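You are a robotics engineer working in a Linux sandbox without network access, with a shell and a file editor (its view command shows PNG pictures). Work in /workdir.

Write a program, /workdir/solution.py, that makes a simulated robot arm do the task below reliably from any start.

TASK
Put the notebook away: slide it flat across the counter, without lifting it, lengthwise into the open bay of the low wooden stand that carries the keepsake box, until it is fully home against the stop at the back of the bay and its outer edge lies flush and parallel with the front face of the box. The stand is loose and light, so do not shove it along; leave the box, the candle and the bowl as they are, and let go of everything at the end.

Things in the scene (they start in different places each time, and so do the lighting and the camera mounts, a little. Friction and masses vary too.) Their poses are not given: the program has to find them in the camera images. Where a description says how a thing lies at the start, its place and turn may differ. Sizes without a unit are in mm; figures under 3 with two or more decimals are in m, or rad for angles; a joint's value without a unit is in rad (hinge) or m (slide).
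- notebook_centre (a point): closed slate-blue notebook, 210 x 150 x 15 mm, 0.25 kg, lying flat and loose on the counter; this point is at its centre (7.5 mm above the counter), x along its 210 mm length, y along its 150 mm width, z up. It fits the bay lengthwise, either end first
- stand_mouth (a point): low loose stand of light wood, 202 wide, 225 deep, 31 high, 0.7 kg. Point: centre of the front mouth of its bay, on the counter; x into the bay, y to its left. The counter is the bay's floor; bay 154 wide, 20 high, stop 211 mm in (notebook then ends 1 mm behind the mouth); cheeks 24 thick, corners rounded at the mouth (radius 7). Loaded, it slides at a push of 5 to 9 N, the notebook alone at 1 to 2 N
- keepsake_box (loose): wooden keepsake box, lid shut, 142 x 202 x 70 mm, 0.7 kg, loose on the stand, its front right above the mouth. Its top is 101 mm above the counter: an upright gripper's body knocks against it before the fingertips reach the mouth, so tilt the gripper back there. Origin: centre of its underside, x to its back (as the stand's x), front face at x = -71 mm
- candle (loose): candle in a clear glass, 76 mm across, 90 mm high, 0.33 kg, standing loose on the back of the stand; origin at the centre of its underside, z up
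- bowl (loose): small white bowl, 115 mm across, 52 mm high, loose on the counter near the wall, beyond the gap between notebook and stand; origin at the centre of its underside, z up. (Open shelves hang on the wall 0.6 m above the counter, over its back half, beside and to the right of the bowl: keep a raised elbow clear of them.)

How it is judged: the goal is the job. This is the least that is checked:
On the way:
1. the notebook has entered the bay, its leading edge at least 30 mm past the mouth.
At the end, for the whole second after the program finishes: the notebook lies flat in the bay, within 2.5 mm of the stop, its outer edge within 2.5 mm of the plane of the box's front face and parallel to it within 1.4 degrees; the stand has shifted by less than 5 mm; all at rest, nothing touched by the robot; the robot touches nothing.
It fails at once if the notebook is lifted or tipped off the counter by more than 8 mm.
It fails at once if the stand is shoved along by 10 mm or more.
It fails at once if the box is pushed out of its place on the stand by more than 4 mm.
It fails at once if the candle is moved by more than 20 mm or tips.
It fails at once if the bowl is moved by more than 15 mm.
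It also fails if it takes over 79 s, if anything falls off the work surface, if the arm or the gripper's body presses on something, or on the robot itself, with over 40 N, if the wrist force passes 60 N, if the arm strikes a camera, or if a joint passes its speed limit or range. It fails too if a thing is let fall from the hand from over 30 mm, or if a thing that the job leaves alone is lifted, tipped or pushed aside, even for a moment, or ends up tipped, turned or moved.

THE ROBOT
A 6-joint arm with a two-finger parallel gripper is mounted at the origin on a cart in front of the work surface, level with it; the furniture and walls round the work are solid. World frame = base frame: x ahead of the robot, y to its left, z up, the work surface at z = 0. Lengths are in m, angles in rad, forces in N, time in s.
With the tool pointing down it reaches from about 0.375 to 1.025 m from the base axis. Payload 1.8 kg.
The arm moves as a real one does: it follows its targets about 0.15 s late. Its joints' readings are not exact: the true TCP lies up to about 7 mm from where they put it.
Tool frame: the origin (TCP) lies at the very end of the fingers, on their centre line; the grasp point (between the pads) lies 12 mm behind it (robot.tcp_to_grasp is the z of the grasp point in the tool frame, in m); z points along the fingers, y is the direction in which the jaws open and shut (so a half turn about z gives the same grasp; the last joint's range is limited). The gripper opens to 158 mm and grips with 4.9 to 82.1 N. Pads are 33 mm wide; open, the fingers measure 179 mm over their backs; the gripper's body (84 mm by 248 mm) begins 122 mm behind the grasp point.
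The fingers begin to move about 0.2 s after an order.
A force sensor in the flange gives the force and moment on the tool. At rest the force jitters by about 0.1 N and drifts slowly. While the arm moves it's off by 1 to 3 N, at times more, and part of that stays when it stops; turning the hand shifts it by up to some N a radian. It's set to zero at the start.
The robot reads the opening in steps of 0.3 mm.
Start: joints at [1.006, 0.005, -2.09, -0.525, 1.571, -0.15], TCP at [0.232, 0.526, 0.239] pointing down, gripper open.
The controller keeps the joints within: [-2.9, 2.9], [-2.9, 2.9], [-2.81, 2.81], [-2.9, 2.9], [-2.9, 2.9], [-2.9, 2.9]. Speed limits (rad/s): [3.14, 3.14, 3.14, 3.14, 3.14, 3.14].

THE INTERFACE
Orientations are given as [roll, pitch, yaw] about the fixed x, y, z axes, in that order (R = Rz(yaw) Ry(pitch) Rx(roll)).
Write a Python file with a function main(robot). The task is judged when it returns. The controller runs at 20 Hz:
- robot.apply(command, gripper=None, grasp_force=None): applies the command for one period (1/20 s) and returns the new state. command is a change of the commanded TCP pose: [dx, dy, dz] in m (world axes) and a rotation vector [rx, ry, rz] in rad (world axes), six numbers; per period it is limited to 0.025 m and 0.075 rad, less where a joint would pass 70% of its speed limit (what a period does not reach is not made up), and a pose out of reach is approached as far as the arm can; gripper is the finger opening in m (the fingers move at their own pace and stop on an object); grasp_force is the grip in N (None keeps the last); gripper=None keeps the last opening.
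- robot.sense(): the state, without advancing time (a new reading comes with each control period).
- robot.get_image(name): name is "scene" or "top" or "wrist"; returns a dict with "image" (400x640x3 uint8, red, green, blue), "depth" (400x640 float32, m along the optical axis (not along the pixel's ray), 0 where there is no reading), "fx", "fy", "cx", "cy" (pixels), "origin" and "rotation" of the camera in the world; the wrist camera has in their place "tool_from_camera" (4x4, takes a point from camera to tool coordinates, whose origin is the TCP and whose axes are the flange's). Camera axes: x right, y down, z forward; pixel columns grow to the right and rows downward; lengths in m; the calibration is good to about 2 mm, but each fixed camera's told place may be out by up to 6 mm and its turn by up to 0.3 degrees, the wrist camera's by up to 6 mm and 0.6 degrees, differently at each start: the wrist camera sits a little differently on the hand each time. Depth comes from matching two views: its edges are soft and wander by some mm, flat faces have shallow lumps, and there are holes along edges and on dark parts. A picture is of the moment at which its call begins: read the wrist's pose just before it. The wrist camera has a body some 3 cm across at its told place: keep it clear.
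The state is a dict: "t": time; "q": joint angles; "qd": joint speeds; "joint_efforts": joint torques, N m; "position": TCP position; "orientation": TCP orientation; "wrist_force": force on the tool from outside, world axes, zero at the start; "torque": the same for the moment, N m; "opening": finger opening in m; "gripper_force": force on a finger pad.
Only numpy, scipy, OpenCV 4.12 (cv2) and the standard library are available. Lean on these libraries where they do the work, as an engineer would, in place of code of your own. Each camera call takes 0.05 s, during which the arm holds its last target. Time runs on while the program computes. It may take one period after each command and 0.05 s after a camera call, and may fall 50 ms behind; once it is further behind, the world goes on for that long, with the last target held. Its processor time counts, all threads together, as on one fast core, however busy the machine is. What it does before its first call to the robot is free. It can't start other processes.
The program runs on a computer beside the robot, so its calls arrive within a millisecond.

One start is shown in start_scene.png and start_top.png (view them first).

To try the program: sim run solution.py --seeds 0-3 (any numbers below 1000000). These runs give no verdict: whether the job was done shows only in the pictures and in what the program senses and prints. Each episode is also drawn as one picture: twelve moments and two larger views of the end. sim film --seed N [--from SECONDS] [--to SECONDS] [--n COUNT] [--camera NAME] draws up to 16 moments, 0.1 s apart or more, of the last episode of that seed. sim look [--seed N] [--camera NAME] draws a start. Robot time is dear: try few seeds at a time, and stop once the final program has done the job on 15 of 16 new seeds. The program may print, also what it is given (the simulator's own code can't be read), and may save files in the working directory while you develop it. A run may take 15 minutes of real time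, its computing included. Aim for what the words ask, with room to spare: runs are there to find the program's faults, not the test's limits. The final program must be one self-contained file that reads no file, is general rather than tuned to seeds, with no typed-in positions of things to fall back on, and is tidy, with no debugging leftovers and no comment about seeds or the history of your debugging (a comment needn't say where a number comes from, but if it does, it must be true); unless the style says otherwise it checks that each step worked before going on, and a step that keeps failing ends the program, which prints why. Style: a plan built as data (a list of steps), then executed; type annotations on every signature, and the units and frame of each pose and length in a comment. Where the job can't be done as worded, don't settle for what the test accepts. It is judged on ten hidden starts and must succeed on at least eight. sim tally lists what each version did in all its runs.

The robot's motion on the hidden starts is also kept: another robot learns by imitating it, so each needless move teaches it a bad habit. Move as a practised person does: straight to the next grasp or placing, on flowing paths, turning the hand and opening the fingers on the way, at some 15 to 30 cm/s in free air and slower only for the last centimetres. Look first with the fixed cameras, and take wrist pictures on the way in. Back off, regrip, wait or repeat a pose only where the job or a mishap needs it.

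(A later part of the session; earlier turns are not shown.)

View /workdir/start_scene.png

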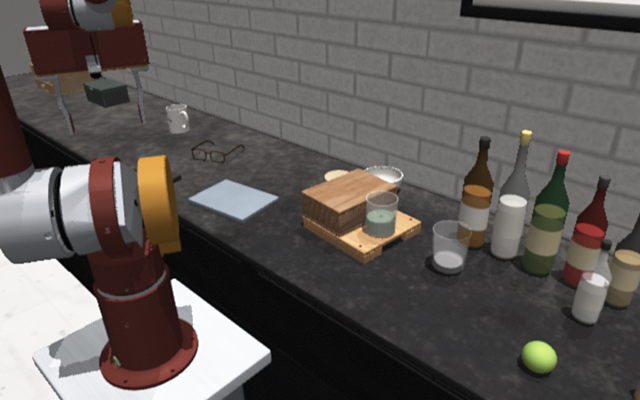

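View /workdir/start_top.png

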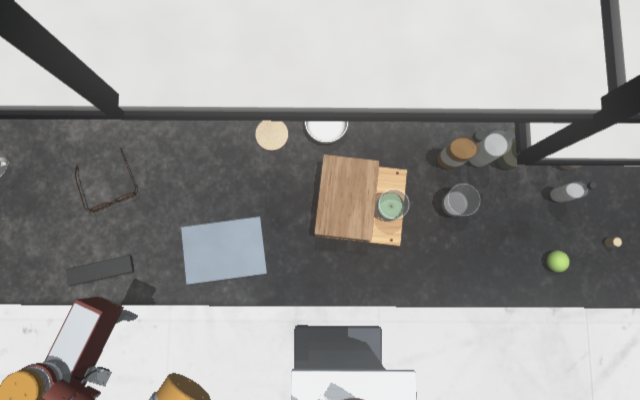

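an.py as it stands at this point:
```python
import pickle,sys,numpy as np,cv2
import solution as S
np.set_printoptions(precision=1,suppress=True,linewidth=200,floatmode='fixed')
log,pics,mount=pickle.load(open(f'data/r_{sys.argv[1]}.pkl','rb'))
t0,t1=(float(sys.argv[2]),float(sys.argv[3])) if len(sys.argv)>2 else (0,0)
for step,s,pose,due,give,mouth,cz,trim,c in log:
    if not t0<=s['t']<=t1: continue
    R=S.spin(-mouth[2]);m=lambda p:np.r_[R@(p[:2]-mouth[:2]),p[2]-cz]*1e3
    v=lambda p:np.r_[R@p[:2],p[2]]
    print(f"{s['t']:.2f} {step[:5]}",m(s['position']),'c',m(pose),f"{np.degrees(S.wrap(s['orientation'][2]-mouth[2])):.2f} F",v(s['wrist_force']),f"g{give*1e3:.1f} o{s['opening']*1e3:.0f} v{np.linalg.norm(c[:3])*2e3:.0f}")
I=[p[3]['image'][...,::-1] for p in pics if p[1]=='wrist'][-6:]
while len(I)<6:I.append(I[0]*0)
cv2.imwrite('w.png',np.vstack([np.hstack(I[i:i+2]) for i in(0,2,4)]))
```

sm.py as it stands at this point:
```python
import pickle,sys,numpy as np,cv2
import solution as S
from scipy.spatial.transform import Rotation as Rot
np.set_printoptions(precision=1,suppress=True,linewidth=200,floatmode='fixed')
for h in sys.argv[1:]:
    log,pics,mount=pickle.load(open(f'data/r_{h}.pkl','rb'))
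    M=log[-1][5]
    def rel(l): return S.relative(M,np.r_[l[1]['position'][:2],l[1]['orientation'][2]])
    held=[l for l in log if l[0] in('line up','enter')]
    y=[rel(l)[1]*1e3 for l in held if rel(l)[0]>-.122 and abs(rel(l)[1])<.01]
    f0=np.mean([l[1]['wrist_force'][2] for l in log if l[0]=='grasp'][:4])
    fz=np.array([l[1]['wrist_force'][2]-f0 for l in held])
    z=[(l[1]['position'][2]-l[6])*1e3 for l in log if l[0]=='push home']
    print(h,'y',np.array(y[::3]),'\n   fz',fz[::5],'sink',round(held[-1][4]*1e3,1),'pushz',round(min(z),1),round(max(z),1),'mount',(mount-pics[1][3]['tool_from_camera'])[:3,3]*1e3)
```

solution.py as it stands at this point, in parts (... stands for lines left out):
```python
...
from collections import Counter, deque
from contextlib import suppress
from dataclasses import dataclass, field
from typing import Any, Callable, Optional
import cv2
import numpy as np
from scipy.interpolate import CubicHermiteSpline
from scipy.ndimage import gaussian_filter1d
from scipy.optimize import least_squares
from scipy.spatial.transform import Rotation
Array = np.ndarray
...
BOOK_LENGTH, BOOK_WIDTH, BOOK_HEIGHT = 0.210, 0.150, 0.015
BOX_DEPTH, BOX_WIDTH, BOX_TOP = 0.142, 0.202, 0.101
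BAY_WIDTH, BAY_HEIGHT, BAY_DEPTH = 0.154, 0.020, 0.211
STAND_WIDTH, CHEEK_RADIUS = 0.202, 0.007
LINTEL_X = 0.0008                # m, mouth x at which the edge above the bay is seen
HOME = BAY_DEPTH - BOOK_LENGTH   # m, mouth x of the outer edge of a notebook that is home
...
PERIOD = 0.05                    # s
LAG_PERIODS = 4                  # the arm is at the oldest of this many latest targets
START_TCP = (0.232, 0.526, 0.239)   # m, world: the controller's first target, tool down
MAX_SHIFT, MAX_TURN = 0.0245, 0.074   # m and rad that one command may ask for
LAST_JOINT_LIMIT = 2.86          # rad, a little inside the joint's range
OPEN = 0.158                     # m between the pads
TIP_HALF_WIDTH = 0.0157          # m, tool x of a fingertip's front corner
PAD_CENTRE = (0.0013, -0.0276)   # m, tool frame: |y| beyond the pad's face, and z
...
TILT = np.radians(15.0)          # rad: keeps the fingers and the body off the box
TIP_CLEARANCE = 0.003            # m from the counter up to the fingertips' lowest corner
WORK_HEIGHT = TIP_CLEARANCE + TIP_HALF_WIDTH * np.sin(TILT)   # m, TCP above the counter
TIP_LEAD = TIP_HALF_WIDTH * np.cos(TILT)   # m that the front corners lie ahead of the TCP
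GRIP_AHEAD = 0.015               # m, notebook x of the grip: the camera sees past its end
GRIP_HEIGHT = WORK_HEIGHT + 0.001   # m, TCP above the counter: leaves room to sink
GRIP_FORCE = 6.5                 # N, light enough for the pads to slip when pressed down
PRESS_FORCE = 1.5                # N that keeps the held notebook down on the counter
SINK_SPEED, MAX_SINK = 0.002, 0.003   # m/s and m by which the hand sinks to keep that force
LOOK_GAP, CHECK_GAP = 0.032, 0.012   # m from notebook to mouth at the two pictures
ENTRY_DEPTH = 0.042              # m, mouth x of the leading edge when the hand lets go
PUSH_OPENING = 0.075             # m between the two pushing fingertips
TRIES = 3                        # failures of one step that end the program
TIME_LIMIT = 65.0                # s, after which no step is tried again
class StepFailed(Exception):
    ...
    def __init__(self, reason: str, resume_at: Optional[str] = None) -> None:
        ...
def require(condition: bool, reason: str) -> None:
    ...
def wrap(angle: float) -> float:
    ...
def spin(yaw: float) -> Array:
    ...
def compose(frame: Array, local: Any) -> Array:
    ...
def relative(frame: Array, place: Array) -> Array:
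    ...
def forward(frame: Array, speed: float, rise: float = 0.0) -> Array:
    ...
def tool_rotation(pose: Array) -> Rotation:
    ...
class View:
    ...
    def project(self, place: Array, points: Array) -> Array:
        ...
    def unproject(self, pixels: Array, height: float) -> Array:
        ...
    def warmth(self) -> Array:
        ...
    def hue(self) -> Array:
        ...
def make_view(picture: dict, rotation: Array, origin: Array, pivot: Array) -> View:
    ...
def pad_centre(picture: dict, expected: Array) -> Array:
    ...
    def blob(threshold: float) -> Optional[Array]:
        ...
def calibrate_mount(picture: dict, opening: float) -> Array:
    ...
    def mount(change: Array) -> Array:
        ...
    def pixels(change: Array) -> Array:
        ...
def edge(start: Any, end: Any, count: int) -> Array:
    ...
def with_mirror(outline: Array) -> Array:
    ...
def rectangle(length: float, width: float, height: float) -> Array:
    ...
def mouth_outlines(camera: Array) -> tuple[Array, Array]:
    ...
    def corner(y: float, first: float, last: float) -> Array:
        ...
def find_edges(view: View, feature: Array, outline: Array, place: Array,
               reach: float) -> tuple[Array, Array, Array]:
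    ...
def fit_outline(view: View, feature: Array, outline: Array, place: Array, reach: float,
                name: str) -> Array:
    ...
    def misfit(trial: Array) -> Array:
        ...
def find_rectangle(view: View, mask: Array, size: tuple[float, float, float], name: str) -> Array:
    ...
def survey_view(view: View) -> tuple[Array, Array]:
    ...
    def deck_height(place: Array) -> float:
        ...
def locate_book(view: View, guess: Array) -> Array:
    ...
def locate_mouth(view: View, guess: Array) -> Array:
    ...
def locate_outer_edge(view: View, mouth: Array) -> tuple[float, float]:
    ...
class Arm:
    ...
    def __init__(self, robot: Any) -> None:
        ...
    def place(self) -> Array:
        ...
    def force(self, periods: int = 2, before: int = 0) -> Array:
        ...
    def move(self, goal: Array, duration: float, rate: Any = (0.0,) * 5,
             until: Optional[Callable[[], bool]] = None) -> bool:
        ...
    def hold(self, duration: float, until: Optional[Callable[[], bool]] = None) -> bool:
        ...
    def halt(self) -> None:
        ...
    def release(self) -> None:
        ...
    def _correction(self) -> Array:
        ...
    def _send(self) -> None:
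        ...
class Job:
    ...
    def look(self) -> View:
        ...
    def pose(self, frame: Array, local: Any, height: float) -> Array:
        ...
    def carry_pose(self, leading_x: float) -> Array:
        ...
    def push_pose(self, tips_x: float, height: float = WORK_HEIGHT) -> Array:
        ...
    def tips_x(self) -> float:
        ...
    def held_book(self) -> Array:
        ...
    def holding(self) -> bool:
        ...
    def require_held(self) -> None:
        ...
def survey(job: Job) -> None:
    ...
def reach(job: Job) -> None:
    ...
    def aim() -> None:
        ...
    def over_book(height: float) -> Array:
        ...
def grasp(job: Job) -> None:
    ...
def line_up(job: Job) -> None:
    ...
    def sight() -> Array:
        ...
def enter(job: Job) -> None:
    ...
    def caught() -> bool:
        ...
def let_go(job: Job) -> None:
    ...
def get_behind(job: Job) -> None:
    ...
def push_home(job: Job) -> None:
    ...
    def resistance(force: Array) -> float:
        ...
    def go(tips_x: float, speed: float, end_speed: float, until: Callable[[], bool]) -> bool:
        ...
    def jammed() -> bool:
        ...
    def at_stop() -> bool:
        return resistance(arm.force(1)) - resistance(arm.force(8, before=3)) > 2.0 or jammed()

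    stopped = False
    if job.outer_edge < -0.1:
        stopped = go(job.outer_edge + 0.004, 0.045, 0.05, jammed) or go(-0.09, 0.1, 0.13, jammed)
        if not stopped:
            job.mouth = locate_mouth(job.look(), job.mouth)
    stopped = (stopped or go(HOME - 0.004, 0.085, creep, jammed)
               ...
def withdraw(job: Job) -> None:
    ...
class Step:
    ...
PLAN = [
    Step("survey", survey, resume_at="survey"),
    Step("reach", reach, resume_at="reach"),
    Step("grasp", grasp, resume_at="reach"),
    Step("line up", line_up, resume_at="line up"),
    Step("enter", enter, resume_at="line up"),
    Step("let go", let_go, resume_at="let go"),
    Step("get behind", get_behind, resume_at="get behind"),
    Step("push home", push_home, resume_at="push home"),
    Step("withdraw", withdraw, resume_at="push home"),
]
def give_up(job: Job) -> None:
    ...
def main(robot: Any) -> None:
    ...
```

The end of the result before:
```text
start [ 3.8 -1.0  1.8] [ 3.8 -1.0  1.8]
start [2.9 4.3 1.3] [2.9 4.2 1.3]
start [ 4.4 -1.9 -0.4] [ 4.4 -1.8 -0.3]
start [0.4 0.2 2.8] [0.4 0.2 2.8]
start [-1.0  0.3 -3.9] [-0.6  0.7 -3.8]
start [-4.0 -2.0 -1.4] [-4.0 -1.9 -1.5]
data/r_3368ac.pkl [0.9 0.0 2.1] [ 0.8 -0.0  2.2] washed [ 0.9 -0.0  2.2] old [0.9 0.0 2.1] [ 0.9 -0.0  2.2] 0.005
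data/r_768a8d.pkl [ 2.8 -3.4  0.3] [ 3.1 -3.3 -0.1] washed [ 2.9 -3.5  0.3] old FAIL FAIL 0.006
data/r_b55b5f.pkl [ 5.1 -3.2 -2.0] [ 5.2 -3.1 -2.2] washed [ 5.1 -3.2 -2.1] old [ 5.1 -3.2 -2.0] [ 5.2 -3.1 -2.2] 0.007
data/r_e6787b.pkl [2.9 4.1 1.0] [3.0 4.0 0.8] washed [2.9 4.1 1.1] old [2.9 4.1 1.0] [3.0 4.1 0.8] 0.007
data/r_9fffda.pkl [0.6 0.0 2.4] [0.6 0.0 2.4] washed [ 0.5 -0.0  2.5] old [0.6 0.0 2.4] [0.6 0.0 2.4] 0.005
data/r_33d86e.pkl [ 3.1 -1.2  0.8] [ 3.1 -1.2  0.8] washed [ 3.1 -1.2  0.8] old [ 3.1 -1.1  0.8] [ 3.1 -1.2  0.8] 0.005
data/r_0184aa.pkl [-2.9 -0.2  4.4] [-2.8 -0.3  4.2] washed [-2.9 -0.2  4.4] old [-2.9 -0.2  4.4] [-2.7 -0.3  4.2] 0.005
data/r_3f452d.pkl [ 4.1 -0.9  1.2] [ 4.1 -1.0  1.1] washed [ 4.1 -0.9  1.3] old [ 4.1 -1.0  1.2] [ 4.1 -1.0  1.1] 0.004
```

```bash
cd /workdir; python3 - <<'E'
s=open('solution.py').read()
a='''            job.mouth = locate_mouth(job.look(), job.mouth)
'''
assert s.count(a)==1
s=s.replace(a,'''            with suppress(StepFailed):   # else the last measurement stands
    '''+a)
open('solution.py','w').write(s)
E
sim run solution.py --seeds 103 | grep -v drawn; sim run solution.py --seeds 200-215 | grep -v -e drawn -e printed; sim tally
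```

```text
seed 103: ran (15.05 s)
  peaks (forces smoothed over 0.04 s; joint_speed as a share of its limit): {'wrist_N': 10.24, 'joint_speed': 0.4}
  printed:
    The notebook is put away: outer edge 1.7 mm behind the mouth, -0.0 degrees off parallel.
1 run
seed 200: ran (9.1 s)
  peaks (forces smoothed over 0.04 s; joint_speed as a share of its limit): {'wrist_N': 3.31, 'joint_speed': 0.37}
    Step 'reach' failed: the notebook's outline does not fit.
    Step 'reach' failed: the notebook's outline does not fit.
    Step 'reach' failed: the notebook's outline does not fit.
    Giving up.
seed 201: ran (15.0 s)
  peaks (forces smoothed over 0.04 s; joint_speed as a share of its limit): {'wrist_N': 12.67, 'joint_speed': 0.39}
    The notebook is put away: outer edge 1.3 mm behind the mouth, -0.3 degrees off parallel.
seed 202: ran (14.8 s)
  peaks (forces smoothed over 0.04 s; joint_speed as a share of its limit): {'wrist_N': 8.52, 'joint_speed': 0.39}
    The notebook is put away: outer edge 1.0 mm behind the mouth, 0.0 degrees off parallel.
seed 203: ran (14.35 s)
  peaks (forces smoothed over 0.04 s; joint_speed as a share of its limit): {'wrist_N': 13.39, 'joint_speed': 0.33}
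    Step 'survey' failed: the box's outline does not fit.
    The notebook is put away: outer edge 1.1 mm behind the mouth, -0.1 degrees off parallel.
seed 204: ran (15.2 s)
  peaks (forces smoothed over 0.04 s; joint_speed as a share of its limit): {'wrist_N': 14.51, 'joint_speed': 0.4}
    The notebook is put away: outer edge 1.0 mm behind the mouth, 0.0 degrees off parallel.
seed 205: ran (14.6 s)
  peaks (forces smoothed over 0.04 s; joint_speed as a share of its limit): {'wrist_N': 13.76, 'joint_speed': 0.38}
    The notebook is put away: outer edge 1.0 mm behind the mouth, -0.2 degrees off parallel.
seed 206: ran (14.2 s)
  peaks (forces smoothed over 0.04 s; joint_speed as a share of its limit): {'wrist_N': 9.52, 'joint_speed': 0.36}
    The notebook is put away: outer edge 1.4 mm behind the mouth, 0.2 degrees off parallel.
seed 207: ran (14.45 s)
  peaks (forces smoothed over 0.04 s; joint_speed as a share of its limit): {'wrist_N': 12.46, 'joint_speed': 0.36}
    The notebook is put away: outer edge 1.0 mm behind the mouth, 0.2 degrees off parallel.
seed 208: ran (15.0 s)
  peaks (forces smoothed over 0.04 s; joint_speed as a share of its limit): {'wrist_N': 11.23, 'joint_speed': 0.38}
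    The notebook is put away: outer edge 1.2 mm behind the mouth, -0.0 degrees off parallel.
seed 209: ran (14.3 s)
  peaks (forces smoothed over 0.04 s; joint_speed as a share of its limit): {'wrist_N': 12.14, 'joint_speed': 0.37}
    The notebook is put away: outer edge 0.9 mm behind the mouth, 0.2 degrees off parallel.
seed 210: ran (10.25 s)
  peaks (forces smoothed over 0.04 s; joint_speed as a share of its limit): {'wrist_N': 12.25, 'joint_speed': 0.38}
    Step 'line up' failed: the notebook's outline does not fit.
    Step 'line up' failed: the notebook's outline does not fit.
    Step 'line up' failed: the notebook's outline does not fit.
    Giving up.
seed 211: ran (13.65 s)
  peaks (forces smoothed over 0.04 s; joint_speed as a share of its limit): {'wrist_N': 42.73, 'joint_speed': 0.38}
    Step 'enter' failed: the notebook caught on the mouth.
    Step 'enter' failed: the notebook caught on the mouth.
    Step 'enter' failed: the notebook caught on the mouth.
    Giving up.
seed 212: ran (10.5 s)
  peaks (forces smoothed over 0.04 s; joint_speed as a share of its limit): {'wrist_N': 11.74, 'joint_speed': 0.34}
    Step 'line up' failed: the notebook's outline does not fit.
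    Step 'line up' failed: the notebook's outline does not fit.
    Step 'line up' failed: the notebook's outline does not fit.
    Giving up.
seed 213: ran (16.15 s)
  peaks (forces smoothed over 0.04 s; joint_speed as a share of its limit): {'wrist_N': 12.03, 'joint_speed': 0.27}
    Step 'line up' failed: the notebook's outline does not fit.
    The notebook is put away: outer edge 1.1 mm behind the mouth, 0.1 degrees off parallel.
seed 214: ran (16.3 s)
  peaks (forces smoothed over 0.04 s; joint_speed as a share of its limit): {'wrist_N': 11.43, 'joint_speed': 0.35}
    The notebook is put away: outer edge 1.2 mm behind the mouth, -0.0 degrees off parallel.
seed 215: ran (14.45 s)
  peaks (forces smoothed over 0.04 s; joint_speed as a share of its limit): {'wrist_N': 13.33, 'joint_speed': 0.35}
    The notebook is put away: outer edge 1.0 mm behind the mouth, 0.0 degrees off parallel.
16 run
version 1, grab.py: 6 runs, on seeds 0-5; peak wrist force 0 N, highest fall 0 mm, largest shift of a thing to be left alone 0 mm
version 2, ex1.py: 1 runs, on seeds 0; peak wrist force 21 N, highest fall 0 mm, largest shift of a thing to be left alone 0 mm
version 3, dev.py: 1 runs, on seeds 0; peak wrist force 13 N, highest fall 0 mm, largest shift of a thing to be left alone 0 mm
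version 4, dev.py: 3 runs, on seeds 3,17,20; peak wrist force 13 N, highest fall 0 mm, largest shift of a thing to be left alone 0 mm
version 5, dev.py: 4 runs, on seeds 3,11,14,20; peak wrist force 13 N, highest fall 0 mm, largest shift of a thing to be left alone 0 mm
version 6, inj.py: 1 runs, on seeds 1; peak wrist force 12 N, highest fall 0 mm, largest shift of a thing to be left alone 0 mm
version 7, solution.py: 8 runs, on seeds 100-107; peak wrist force 15 N, highest fall 0 mm, largest shift of a thing to be left alone 0 mm
version 8, dev.py: 1 runs, on seeds 103; peak wrist force 2 N, highest fall 0 mm, largest shift of a thing to be left alone 0 mm
version 9, solution.py as it stands: 17 runs, on seeds 103,200-215; peak wrist force 43 N, highest fall 0 mm, largest shift of a thing to be left alone 0 mm
```

```bash
cd /workdir; cat solution.py wrap.txt | sed 's/^TRIES = 3 /TRIES = 1 /' > dev.py; sim run dev.py --seeds 200,203,210,211,212 | grep -v -e drawn -e printed | tee out.txt; python3 - <<'E'
import pickle,numpy as np,cv2,re
H=re.findall(r'file (\w+)',open('out.txt').read())
I=[]
for h in H:
    log,pics,m=pickle.load(open(f'data/r_{h}.pkl','rb'))
    w=[p for p in pics if p[1]=='wrist']
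    I.append(np.hstack([pics[0][3]['image'],w[-1][3]['image'] if w else pics[0][3]['image']])[...,::-1])
cv2.imwrite('w.png',np.vstack(I))
E
```

View /workdir/w.png

```text
seed 200: ran (6.15 s)
  peaks (forces smoothed over 0.04 s; joint_speed as a share of its limit): {'wrist_N': 2.3, 'joint_speed': 0.37}
    0.00 survey: mouth [ 551.9  101.4 4856.5] cz 0.0 grip [0. 0. 0.] edge 0.0 q6 -0.15
    3.35 reach: mouth [ 552.7  103.  4856.5] cz -2.0 grip [0. 0. 0.] edge 0.0 q6 2.18
    Step 'reach' failed: the notebook's outline does not fit.
    Giving up.
    file b2159d
seed 203: ran (1.8 s)
  peaks (forces smoothed over 0.04 s; joint_speed as a share of its limit): {'wrist_N': 0.13, 'joint_speed': 0.0}
    0.00 survey: mouth [0. 0. 0.] cz 0.0 grip [0. 0. 0.] edge 0.0 q6 -0.15
    Step 'survey' failed: the box's outline does not fit.
    Giving up.
    file 7f4dd2
seed 210: ran (8.7 s)
  peaks (forces smoothed over 0.04 s; joint_speed as a share of its limit): {'wrist_N': 12.25, 'joint_speed': 0.38}
    0.00 survey: mouth [ 593.9   74.4 4812.3] cz 0.0 grip [0. 0. 0.] edge 0.0 q6 -0.15
    4.35 reach: mouth [ 590.7   80.5 4812.3] cz -1.9 grip [0. 0. 0.] edge 0.0 q6 2.41
    4.65 grasp: mouth [ 590.7   80.5 4812.3] cz -1.9 grip [15.4  0.   0. ] edge 0.0 q6 2.41
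    5.90 line up: mouth [ 589.5   78.9 4811.6] cz -2.0 grip [15.4  0.   0. ] edge 0.0 q6 1.83
    Step 'line up' failed: the notebook's outline does not fit.
    Giving up.
    file 08ea97
seed 211: ran (9.85 s)
  peaks (forces smoothed over 0.04 s; joint_speed as a share of its limit): {'wrist_N': 21.94, 'joint_speed': 0.38}
    0.00 survey: mouth [ 578.9   35.4 4804.2] cz 0.0 grip [0. 0. 0.] edge 0.0 q6 -0.15
    4.35 reach: mouth [ 574.5   40.2 4804.2] cz -4.6 grip [0. 0. 0.] edge 0.0 q6 2.41
    4.65 grasp: mouth [ 574.5   40.2 4804.2] cz -4.6 grip [15.1  0.   0. ] edge 0.0 q6 2.41
    6.50 line up: mouth [ 574.5   33.1 4822.6] cz -4.2 grip [15.3  0.1  0.3] edge 0.0 q6 1.69
    7.10 enter: mouth [ 574.5   33.1 4822.6] cz -4.2 grip [15.3  0.1  0.3] edge 0.0 q6 1.66
    Step 'enter' failed: the notebook caught on the mouth.
    Giving up.
    file 07b9d6
seed 212: ran (8.4 s)
  peaks (forces smoothed over 0.04 s; joint_speed as a share of its limit): {'wrist_N': 11.74, 'joint_speed': 0.34}
    0.00 survey: mouth [ 440.2  -12.3 4619.2] cz 0.0 grip [0. 0. 0.] edge 0.0 q6 -0.15
    3.75 reach: mouth [ 434.    -7.7 4619.2] cz -1.7 grip [0. 0. 0.] edge 0.0 q6 1.72
    4.05 grasp: mouth [ 434.    -7.7 4619.2] cz -1.7 grip [15.8  0.   0. ] edge 0.0 q6 1.72
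    5.60 line up: mouth [ 434.5   -7.4 4617.1] cz -1.4 grip [15.7 -0.2 -4.4] edge 0.0 q6 1.88
    Step 'line up' failed: the notebook's outline does not fit.
    Giving up.
    file 377de3
5 run
```

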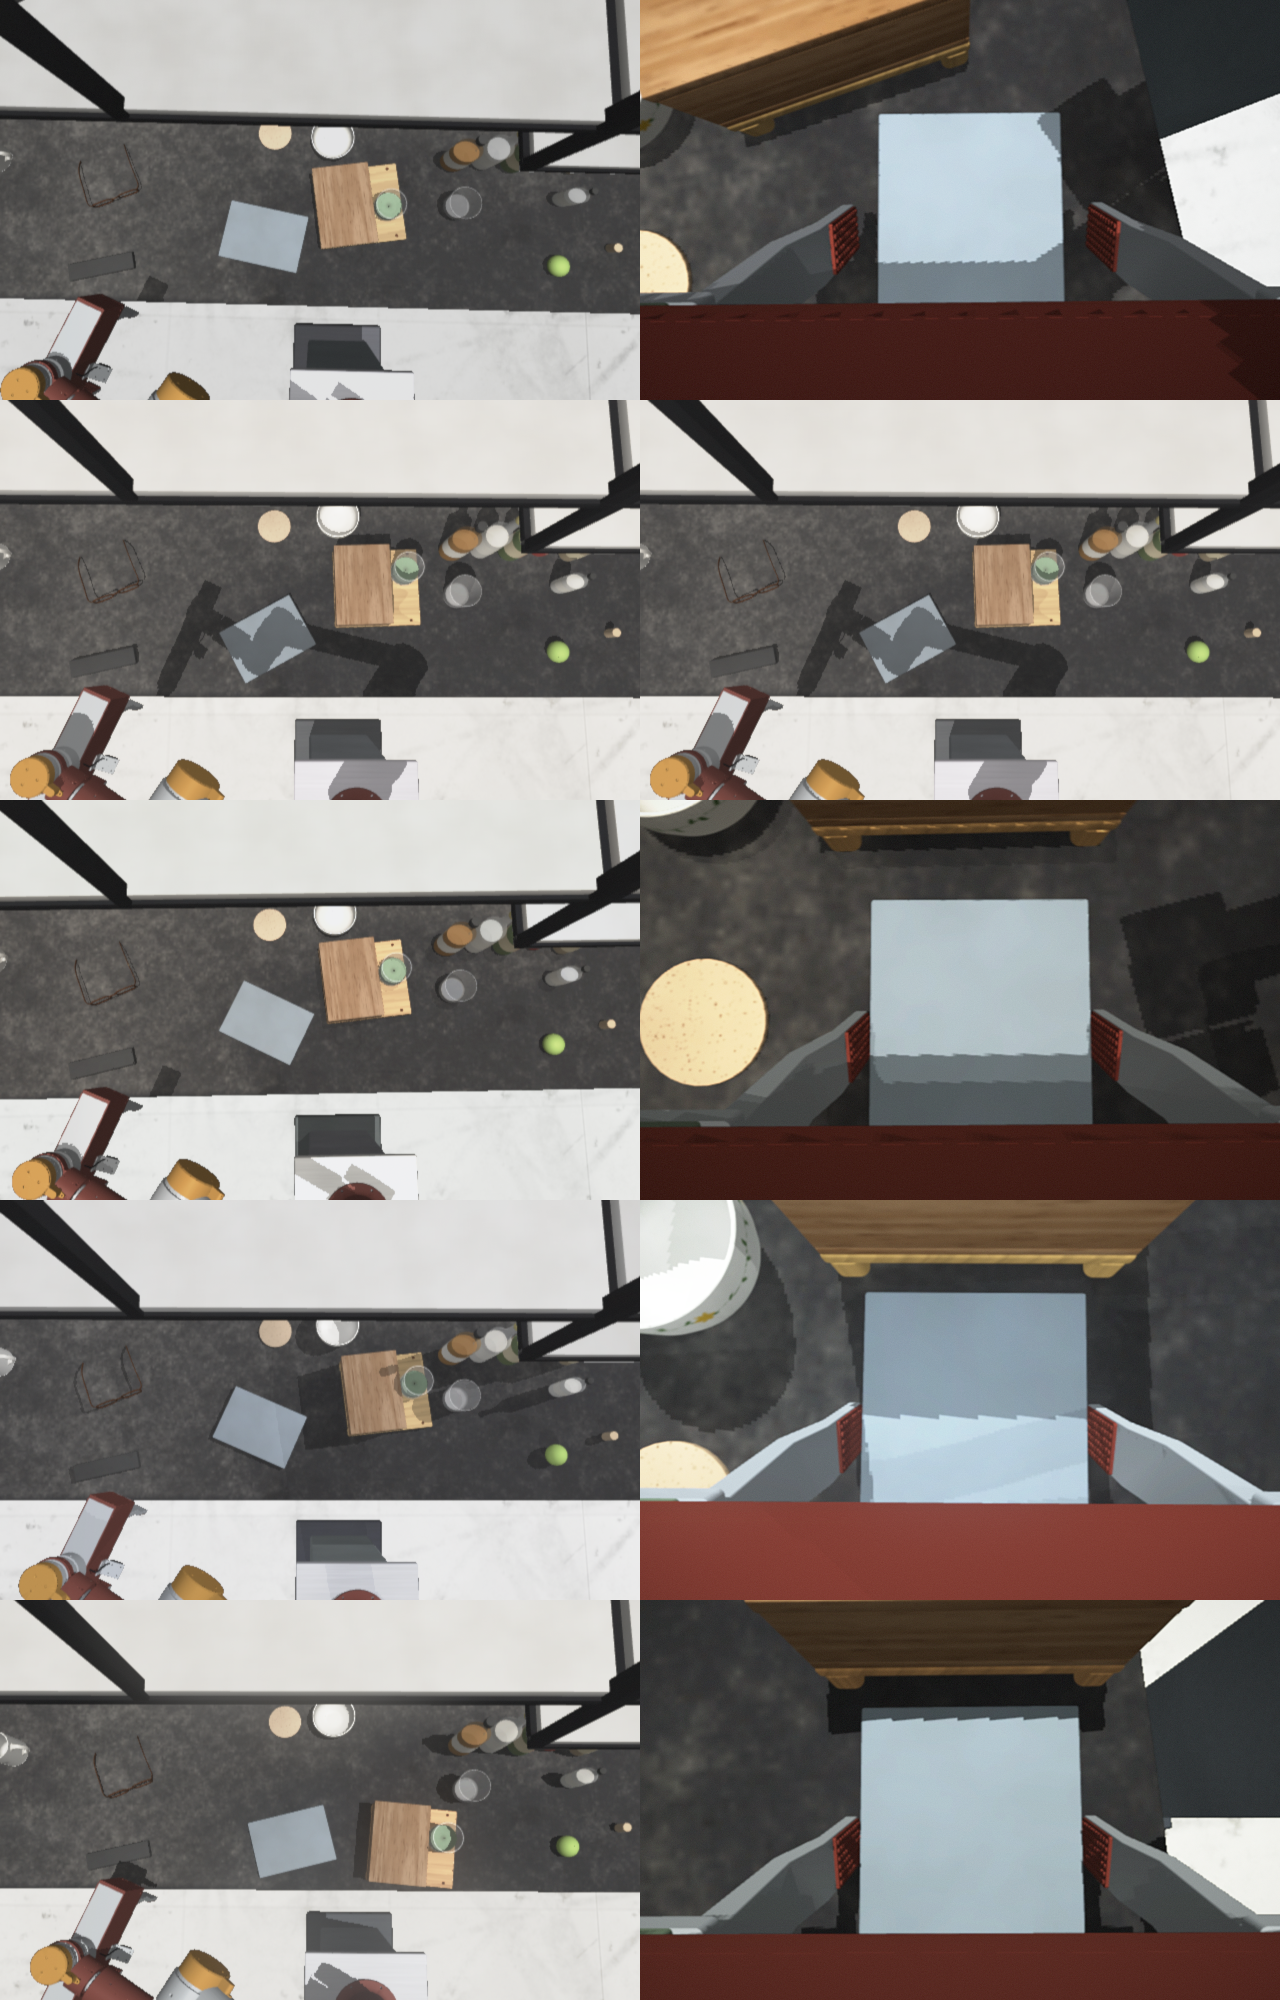

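```bash
cd /workdir; cat > t4.py <<'E'
import pickle,glob,numpy as np,cv2
import solution as S
from scipy.optimize import least_squares
from scipy.spatial.transform import Rotation as Rot
np.set_printoptions(precision=2,suppress=True,linewidth=200)
for f in sorted(glob.glob('data/r_*.pkl')):
    log,pics,mount=pickle.load(open(f,'rb'))
    if mount is None: continue
    p=pics[0][3];b,m=S.survey_view(S.make_view(p,Rot.from_euler('xyz',p['rotation']).as_matrix(),p['origin'],p['origin']))
    out=[]
    for st,n,s,im in pics[1:5]:
        if n!='wrist' or st not in('reach','line up'):continue
        R=Rot.from_euler('xyz',s['orientation']).as_matrix()
        v=S.make_view(im,R@mount[:3,:3],s['position']+R@mount[:3,3],s['position'])
        g=b if st=='reach' else S.compose(np.r_[s['position'][:2],s['orientation'][2]],[-.015,0,0])
        o=S.rectangle(.21,.15,.015)
        g=S.fit_outline(v,cv2.medianBlur(np.clip(np.nan_to_num(v.height),0,.015),3),o,g,25,'n')
        P,F,N=S.find_edges(v,v.rgb[...,2].copy(),o,g,4)
        r=least_squares(lambda x:((v.project(x[:3],P+[0,0,x[3]])-F)*N).sum(1),np.r_[g,0],loss='soft_l1',f_scale=.25,x_scale=[1,1,10,1])
        px=v.project(g,np.array([[x,y,.015] for x in(0,.03,.06) for y in(-.04,0,.04)])).astype(int)
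        top=np.nanmedian([v.height[b_-5:b_+5,a-5:a+5] for a,b_ in px])
        out.append(f"[h{v.origin[2]*1e3:.0f} dz{r.x[3]*1e3:+.1f} top{top*1e3:.1f} cz{v.counter_z*1e3:.1f} r{np.median(abs(r.fun)):.2f}]")
    print(f[7:13],*out,(mount-pics[1][3]['tool_from_camera'])[:3,3]*1e3)
E
python3 t4.py; python3 an.py 07b9d6 4.2 7.3
```

```text
0184aa [h371 dz-1.9 top15.0 cz-4.1 r0.09] [h284 dz-1.9 top15.0 cz-3.7 r0.08] [h240 dz-1.7 top14.9 cz-3.2 r0.08] [h240 dz-1.6 top15.0 cz-3.2 r0.08] [-2.85 -0.21  4.35]
07b9d6 [h377 dz-0.4 top15.0 cz-5.5 r0.06] [h290 dz-1.1 top15.1 cz-4.6 r0.07] [h244 dz-0.7 top15.1 cz-4.2 r0.07] [h243 dz-0.7 top15.0 cz-4.2 r0.00] [-1.79  0.08  0.24]
08ea97 [h376 dz-4.1 top14.9 cz-2.0 r0.08] [h292 dz-4.0 top14.9 cz-1.9 r0.07] [h246 dz-3.2 top14.8 cz-2.0 r0.08] [ 3.59 -3.04 -0.8 ]
3368ac [h375 dz-0.9 top15.0 cz-4.6 r0.08] [h287 dz-1.1 top15.0 cz-3.9 r0.09] [h243 dz-1.4 top15.0 cz-3.2 r0.11] [h242 dz-1.4 top15.0 cz-3.2 r0.14] [0.89 0.   2.12]
33d86e [h377 dz-1.2 top15.0 cz-4.5 r0.07] [h290 dz-1.6 top15.0 cz-4.0 r0.09] [h245 dz-1.6 top15.0 cz-2.7 r0.07] [h245 dz-1.5 top15.0 cz-2.6 r0.09] [ 3.1  -1.15  0.78]
377de3 [h373 dz-3.7 top15.0 cz-1.9 r0.17] [h294 dz-4.4 top14.9 cz-1.7 r0.08] [h246 dz-3.0 top14.9 cz-1.5 r0.11] [h245 dz-3.0 top14.9 cz-1.4 r0.10] [6.71 3.09 1.4 ]
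3f452d [h376 dz-1.7 top15.0 cz-3.5 r0.06] [h292 dz-1.9 top15.0 cz-3.1 r0.09] [h245 dz-1.5 top15.2 cz-2.6 r0.09] [h247 dz+0.5 top17.4 cz-2.6 r0.10] [ 4.11 -0.97  1.15]
9fffda [h373 dz-2.2 top14.9 cz-3.0 r0.08] [h286 dz-2.4 top14.9 cz-2.9 r0.09] [h243 dz-2.3 top14.9 cz-1.6 r0.11] [h243 dz-2.5 top14.9 cz-1.5 r0.10] [0.61 0.01 2.43]
b2159d [h376 dz-4.0 top15.0 cz-2.2 r0.08] [h291 dz-4.0 top14.8 cz-2.0 r0.09] [-1.09  2.32 -1.76]
b55b5f [h377 dz-2.2 top14.9 cz-3.3 r0.11] [h293 dz-3.0 top14.8 cz-2.9 r0.07] [h248 dz-2.1 top15.0 cz-2.7 r0.08] [h248 dz-2.1 top14.9 cz-2.7 r0.07] [ 5.1  -3.17 -2.02]
e6787b [h375 dz-2.2 top15.0 cz-4.0 r0.09] [h288 dz-2.3 top15.0 cz-3.8 r0.08] [h352 dz-2.0 top14.9 cz-4.0 r0.07] [h287 dz-2.4 top14.9 cz-3.7 r0.08] [2.93 4.1  0.97]
4.20 reach [-210.4  -61.2   13.0] c [-210.7  -61.3    9.6] -29.27 F [-0.7 -2.9  0.8] g0.0 o158 v2
4.25 reach [-210.5  -61.3   11.4] c [-210.7  -61.3    8.7] -29.26 F [-0.5 -3.0  0.3] g0.0 o158 v2
4.30 reach [-210.4  -61.3   10.1] c [-210.8  -61.3    8.2] -29.27 F [-1.0 -2.6  0.2] g0.0 o158 v1
4.35 reach [-210.3  -61.3    9.0] c [-210.8  -61.3    8.1] -29.23 F [-0.3 -2.9  0.8] g0.0 o158 v0
4.40 grasp [-210.4  -61.3    8.3] c [-210.8  -61.3    8.1] -29.20 F [-0.5 -2.6  0.9] g0.0 o158 v0
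4.45 grasp [-210.4  -61.4    7.9] c [-210.8  -61.3    8.1] -29.18 F [-0.4 -2.7  0.2] g0.0 o158 v0
4.50 grasp [-210.4  -61.3    7.7] c [-210.8  -61.3    8.1] -29.17 F [-0.3 -2.5  0.4] g0.0 o158 v0
4.55 grasp [-210.4  -61.1    7.8] c [-210.8  -61.3    8.1] -29.16 F [-0.4 -2.2  0.2] g0.0 o158 v0
4.60 grasp [-210.5  -61.1    7.8] c [-210.8  -61.3    8.1] -29.15 F [-0.4 -2.7  0.7] g0.0 o151 v0
4.65 grasp [-210.6  -61.2    7.8] c [-210.8  -61.3    8.1] -29.15 F [-0.3 -2.8  0.3] g0.0 o150 v0
4.70 line  [-210.6  -61.2    7.7] c [-210.4  -61.0    8.1] -29.15 F [-0.1 -2.6  0.5] g0.1 o150 v1
4.75 line  [-210.6  -61.2    7.8] c [-209.2  -60.0    8.1] -29.11 F [-0.7 -2.5  0.6] g0.2 o150 v3
4.80 line  [-210.5  -61.0    7.7] c [-207.2  -58.5    8.1] -28.93 F [-0.3 -3.7  2.1] g0.3 o150 v5
4.85 line  [-210.4  -60.4    7.7] c [-204.7  -56.4    8.1] -28.54 F [-1.3 -3.5  1.5] g0.4 o150 v7
4.90 line  [-210.1  -59.5    7.7] c [-201.5  -53.9    8.1] -27.86 F [-1.2 -3.4  2.5] g0.5 o150 v8
4.95 line  [-209.1  -58.1    7.7] c [-197.8  -51.0    8.1] -26.98 F [-2.0 -5.4  3.3] g0.5 o150 v9
5.00 line  [-206.9  -55.9    7.7] c [-193.7  -47.7    8.1] -25.94 F [-1.8 -3.7  3.7] g0.5 o150 v10
5.05 line  [-204.0  -53.3    7.7] c [-189.2  -44.2    8.1] -24.72 F [-0.4 -4.2  3.8] g0.5 o150 v11
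5.10 line  [-200.6  -50.4    7.7] c [-184.4  -40.5    8.1] -23.33 F [-2.6 -5.4  6.8] g0.5 o150 v12
5.15 line  [-196.8  -47.1    7.7] c [-179.3  -36.6    8.1] -21.80 F [-3.2 -6.7  6.0] g0.5 o150 v13
5.20 line  [-192.5  -43.6    7.7] c [-174.1  -32.7    8.1] -20.16 F [-2.6 -4.6  5.8] g0.5 o150 v13
5.25 line  [-187.9  -39.9    7.6] c [-168.7  -28.7    8.1] -18.42 F [-3.4 -4.7  5.3] g0.5 o150 v13
5.30 line  [-182.8  -36.1    7.5] c [-163.3  -24.7    8.1] -16.60 F [-3.8 -6.7  9.0] g0.5 o150 v13
5.35 line  [-177.2  -32.1    7.5] c [-157.9  -20.8    8.1] -14.73 F [-0.2 -4.0  7.4] g0.5 o150 v13
5.40 line  [-171.8  -28.2    7.5] c [-152.6  -17.1    8.1] -12.88 F [-0.0 -2.4  1.2] g0.5 o150 v13
5.45 line  [-167.0  -24.4    7.4] c [-147.5  -13.6    8.1] -11.06 F [-0.9 -3.7 -0.9] g0.5 o150 v12
5.50 line  [-161.7  -20.8    7.1] c [-142.6  -10.3    8.1] -9.33 F [-4.0 -6.4  6.1] g0.6 o150 v12
5.55 line  [-155.6  -17.0    7.1] c [-138.0   -7.4    8.1] -7.57 F [-0.1 -3.3  7.2] g0.6 o150 v11
5.60 line  [-150.9  -13.6    7.2] c [-133.8   -4.9    8.1] -5.98 F [-1.7 -0.3  0.4] g0.6 o150 v10
5.65 line  [-146.5  -10.6    7.0] c [-130.0   -2.9    8.1] -4.56 F [-2.6 -1.5 -0.7] g0.6 o150 v9
5.70 line  [-141.3   -7.9    6.8] c [-126.7   -1.3    8.1] -3.25 F [-0.9 -5.5  9.3] g0.7 o150 v7
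5.75 line  [-137.1   -5.4    6.9] c [-124.0   -0.3    8.1] -2.13 F [ 1.1 -1.7  0.2] g0.7 o150 v6
5.80 line  [-133.9   -3.5    6.8] c [-121.9   -0.0    8.1] -1.27 F [-1.8 -3.2 -1.7] g0.7 o150 v4
5.90 line  [-135.0    1.9    6.4] c [-125.8    2.8    7.7] -1.38 F [ 1.6 -1.7  0.1] g0.8 o150 v8
5.95 line  [-133.5    2.3    6.5] c [-123.7    2.6    7.7] -1.13 F [-0.8 -2.2 -0.8] g0.9 o150 v4
6.00 line  [-131.5    2.3    6.4] c [-121.5    2.4    7.7] -1.00 F [-3.6 -2.6  1.0] g1.0 o150 v4
6.05 line  [-127.6    2.2    6.3] c [-119.3    2.1    7.7] -0.91 F [-1.5 -5.7  7.4] g1.1 o150 v4
6.10 line  [-125.0    2.4    6.5] c [-117.1    1.8    7.7] -0.85 F [-0.1 -2.0 -0.2] g1.1 o150 v4
6.15 line  [-123.0    2.4    6.4] c [-114.8    1.5    7.7] -0.78 F [-2.2 -2.6 -1.1] g1.1 o150 v5
6.20 line  [-120.1    2.4    6.3] c [-112.7    1.2    7.7] -0.67 F [-2.0 -4.2  9.1] g1.2 o150 v4
6.25 line  [-117.2    2.1    6.3] c [-110.5    0.9    7.7] -0.58 F [ 0.9 -5.1  5.5] g1.2 o150 v4
6.30 line  [-115.4    2.1    6.3] c [-108.5    0.6    7.7] -0.48 F [-1.6 -1.6  0.2] g1.2 o150 v4
6.35 line  [-113.6    1.9    6.2] c [-106.6    0.4    7.7] -0.39 F [-3.6 -1.3  2.1] g1.2 o150 v4
6.40 line  [-111.0    1.7    6.1] c [-104.8    0.2    7.7] -0.29 F [-3.0 -4.1 10.6] g1.3 o150 v4
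6.45 line  [-108.6    1.4    6.1] c [-103.3    0.1    7.7] -0.19 F [-1.2 -3.1 11.0] g1.3 o150 v3
6.50 line  [-107.3    1.3    6.1] c [-101.9    0.1    7.7] -0.10 F [-3.2 -1.8  2.7] g1.3 o150 v3
6.60 enter [-103.3    1.0    5.9] c [-98.9   0.2   7.6] 0.03 F [-3.5 -2.8 11.8] g1.3 o150 v5
6.65 enter [-102.3    0.9    5.9] c [-97.7   0.2   7.6] 0.06 F [-2.9 -1.8 10.1] g1.3 o150 v2
6.70 enter [-101.7    0.9    5.9] c [-96.4   0.2   7.6] 0.08 F [-4.2 -0.8  4.9] g1.3 o150 v3
6.75 enter [-100.3    0.9    5.8] c [-95.1   0.2   7.6] 0.08 F [-5.3 -3.1 10.8] g1.3 o150 v3
6.80 enter [-98.5   0.7   5.8] c [-93.6   0.1   7.6] 0.07 F [-4.4 -3.4 13.4] g1.3 o150 v3
6.85 enter [-97.7   0.7   5.8] c [-92.0   0.1   7.6] 0.07 F [-5.1 -2.9  9.3] g1.3 o150 v3
6.90 enter [-97.1   0.7   5.7] c [-90.1   0.1   7.6] 0.06 F [-6.2 -1.7  7.5] g1.3 o150 v4
6.95 enter [-96.0   0.6   5.6] c [-88.1   0.1   7.6] 0.05 F [-6.7 -3.1 12.8] g1.3 o150 v4
7.00 enter [-94.5   0.6   5.6] c [-85.7   0.1   7.6] 0.03 F [-6.8 -3.7 15.2] g1.3 o150 v5
7.05 enter [-93.3   0.6   5.5] c [-83.0   0.1   7.6] 0.01 F [-7.1 -2.9 12.7] g1.3 o150 v5
7.10 enter [-92.4   0.6   5.5] c [-79.9   0.1   7.6] -0.01 F [-10.2  -1.7  11.5] g1.3 o150 v6
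7.15 enter [-91.4   0.6   5.3] c [-92.4   0.6   5.5] -0.03 F [-13.1  -3.8  16.1] g0.0 o150 v25
7.20 enter [-91.0   0.7   5.3] c [-92.4   0.6   5.5] -0.13 F [-12.6  -5.6  18.8] g0.0 o150 v0
7.25 enter [-91.1   0.6   5.3] c [-92.4   0.6   5.5] -0.12 F [-9.7 -2.5 14.9] g0.0 o150 v0
7.30 enter [-91.1   0.6   5.3] c [-92.4   0.6   5.5] -0.16 F [-7.8 -3.4 13.2] g0.0 o150 v0
```

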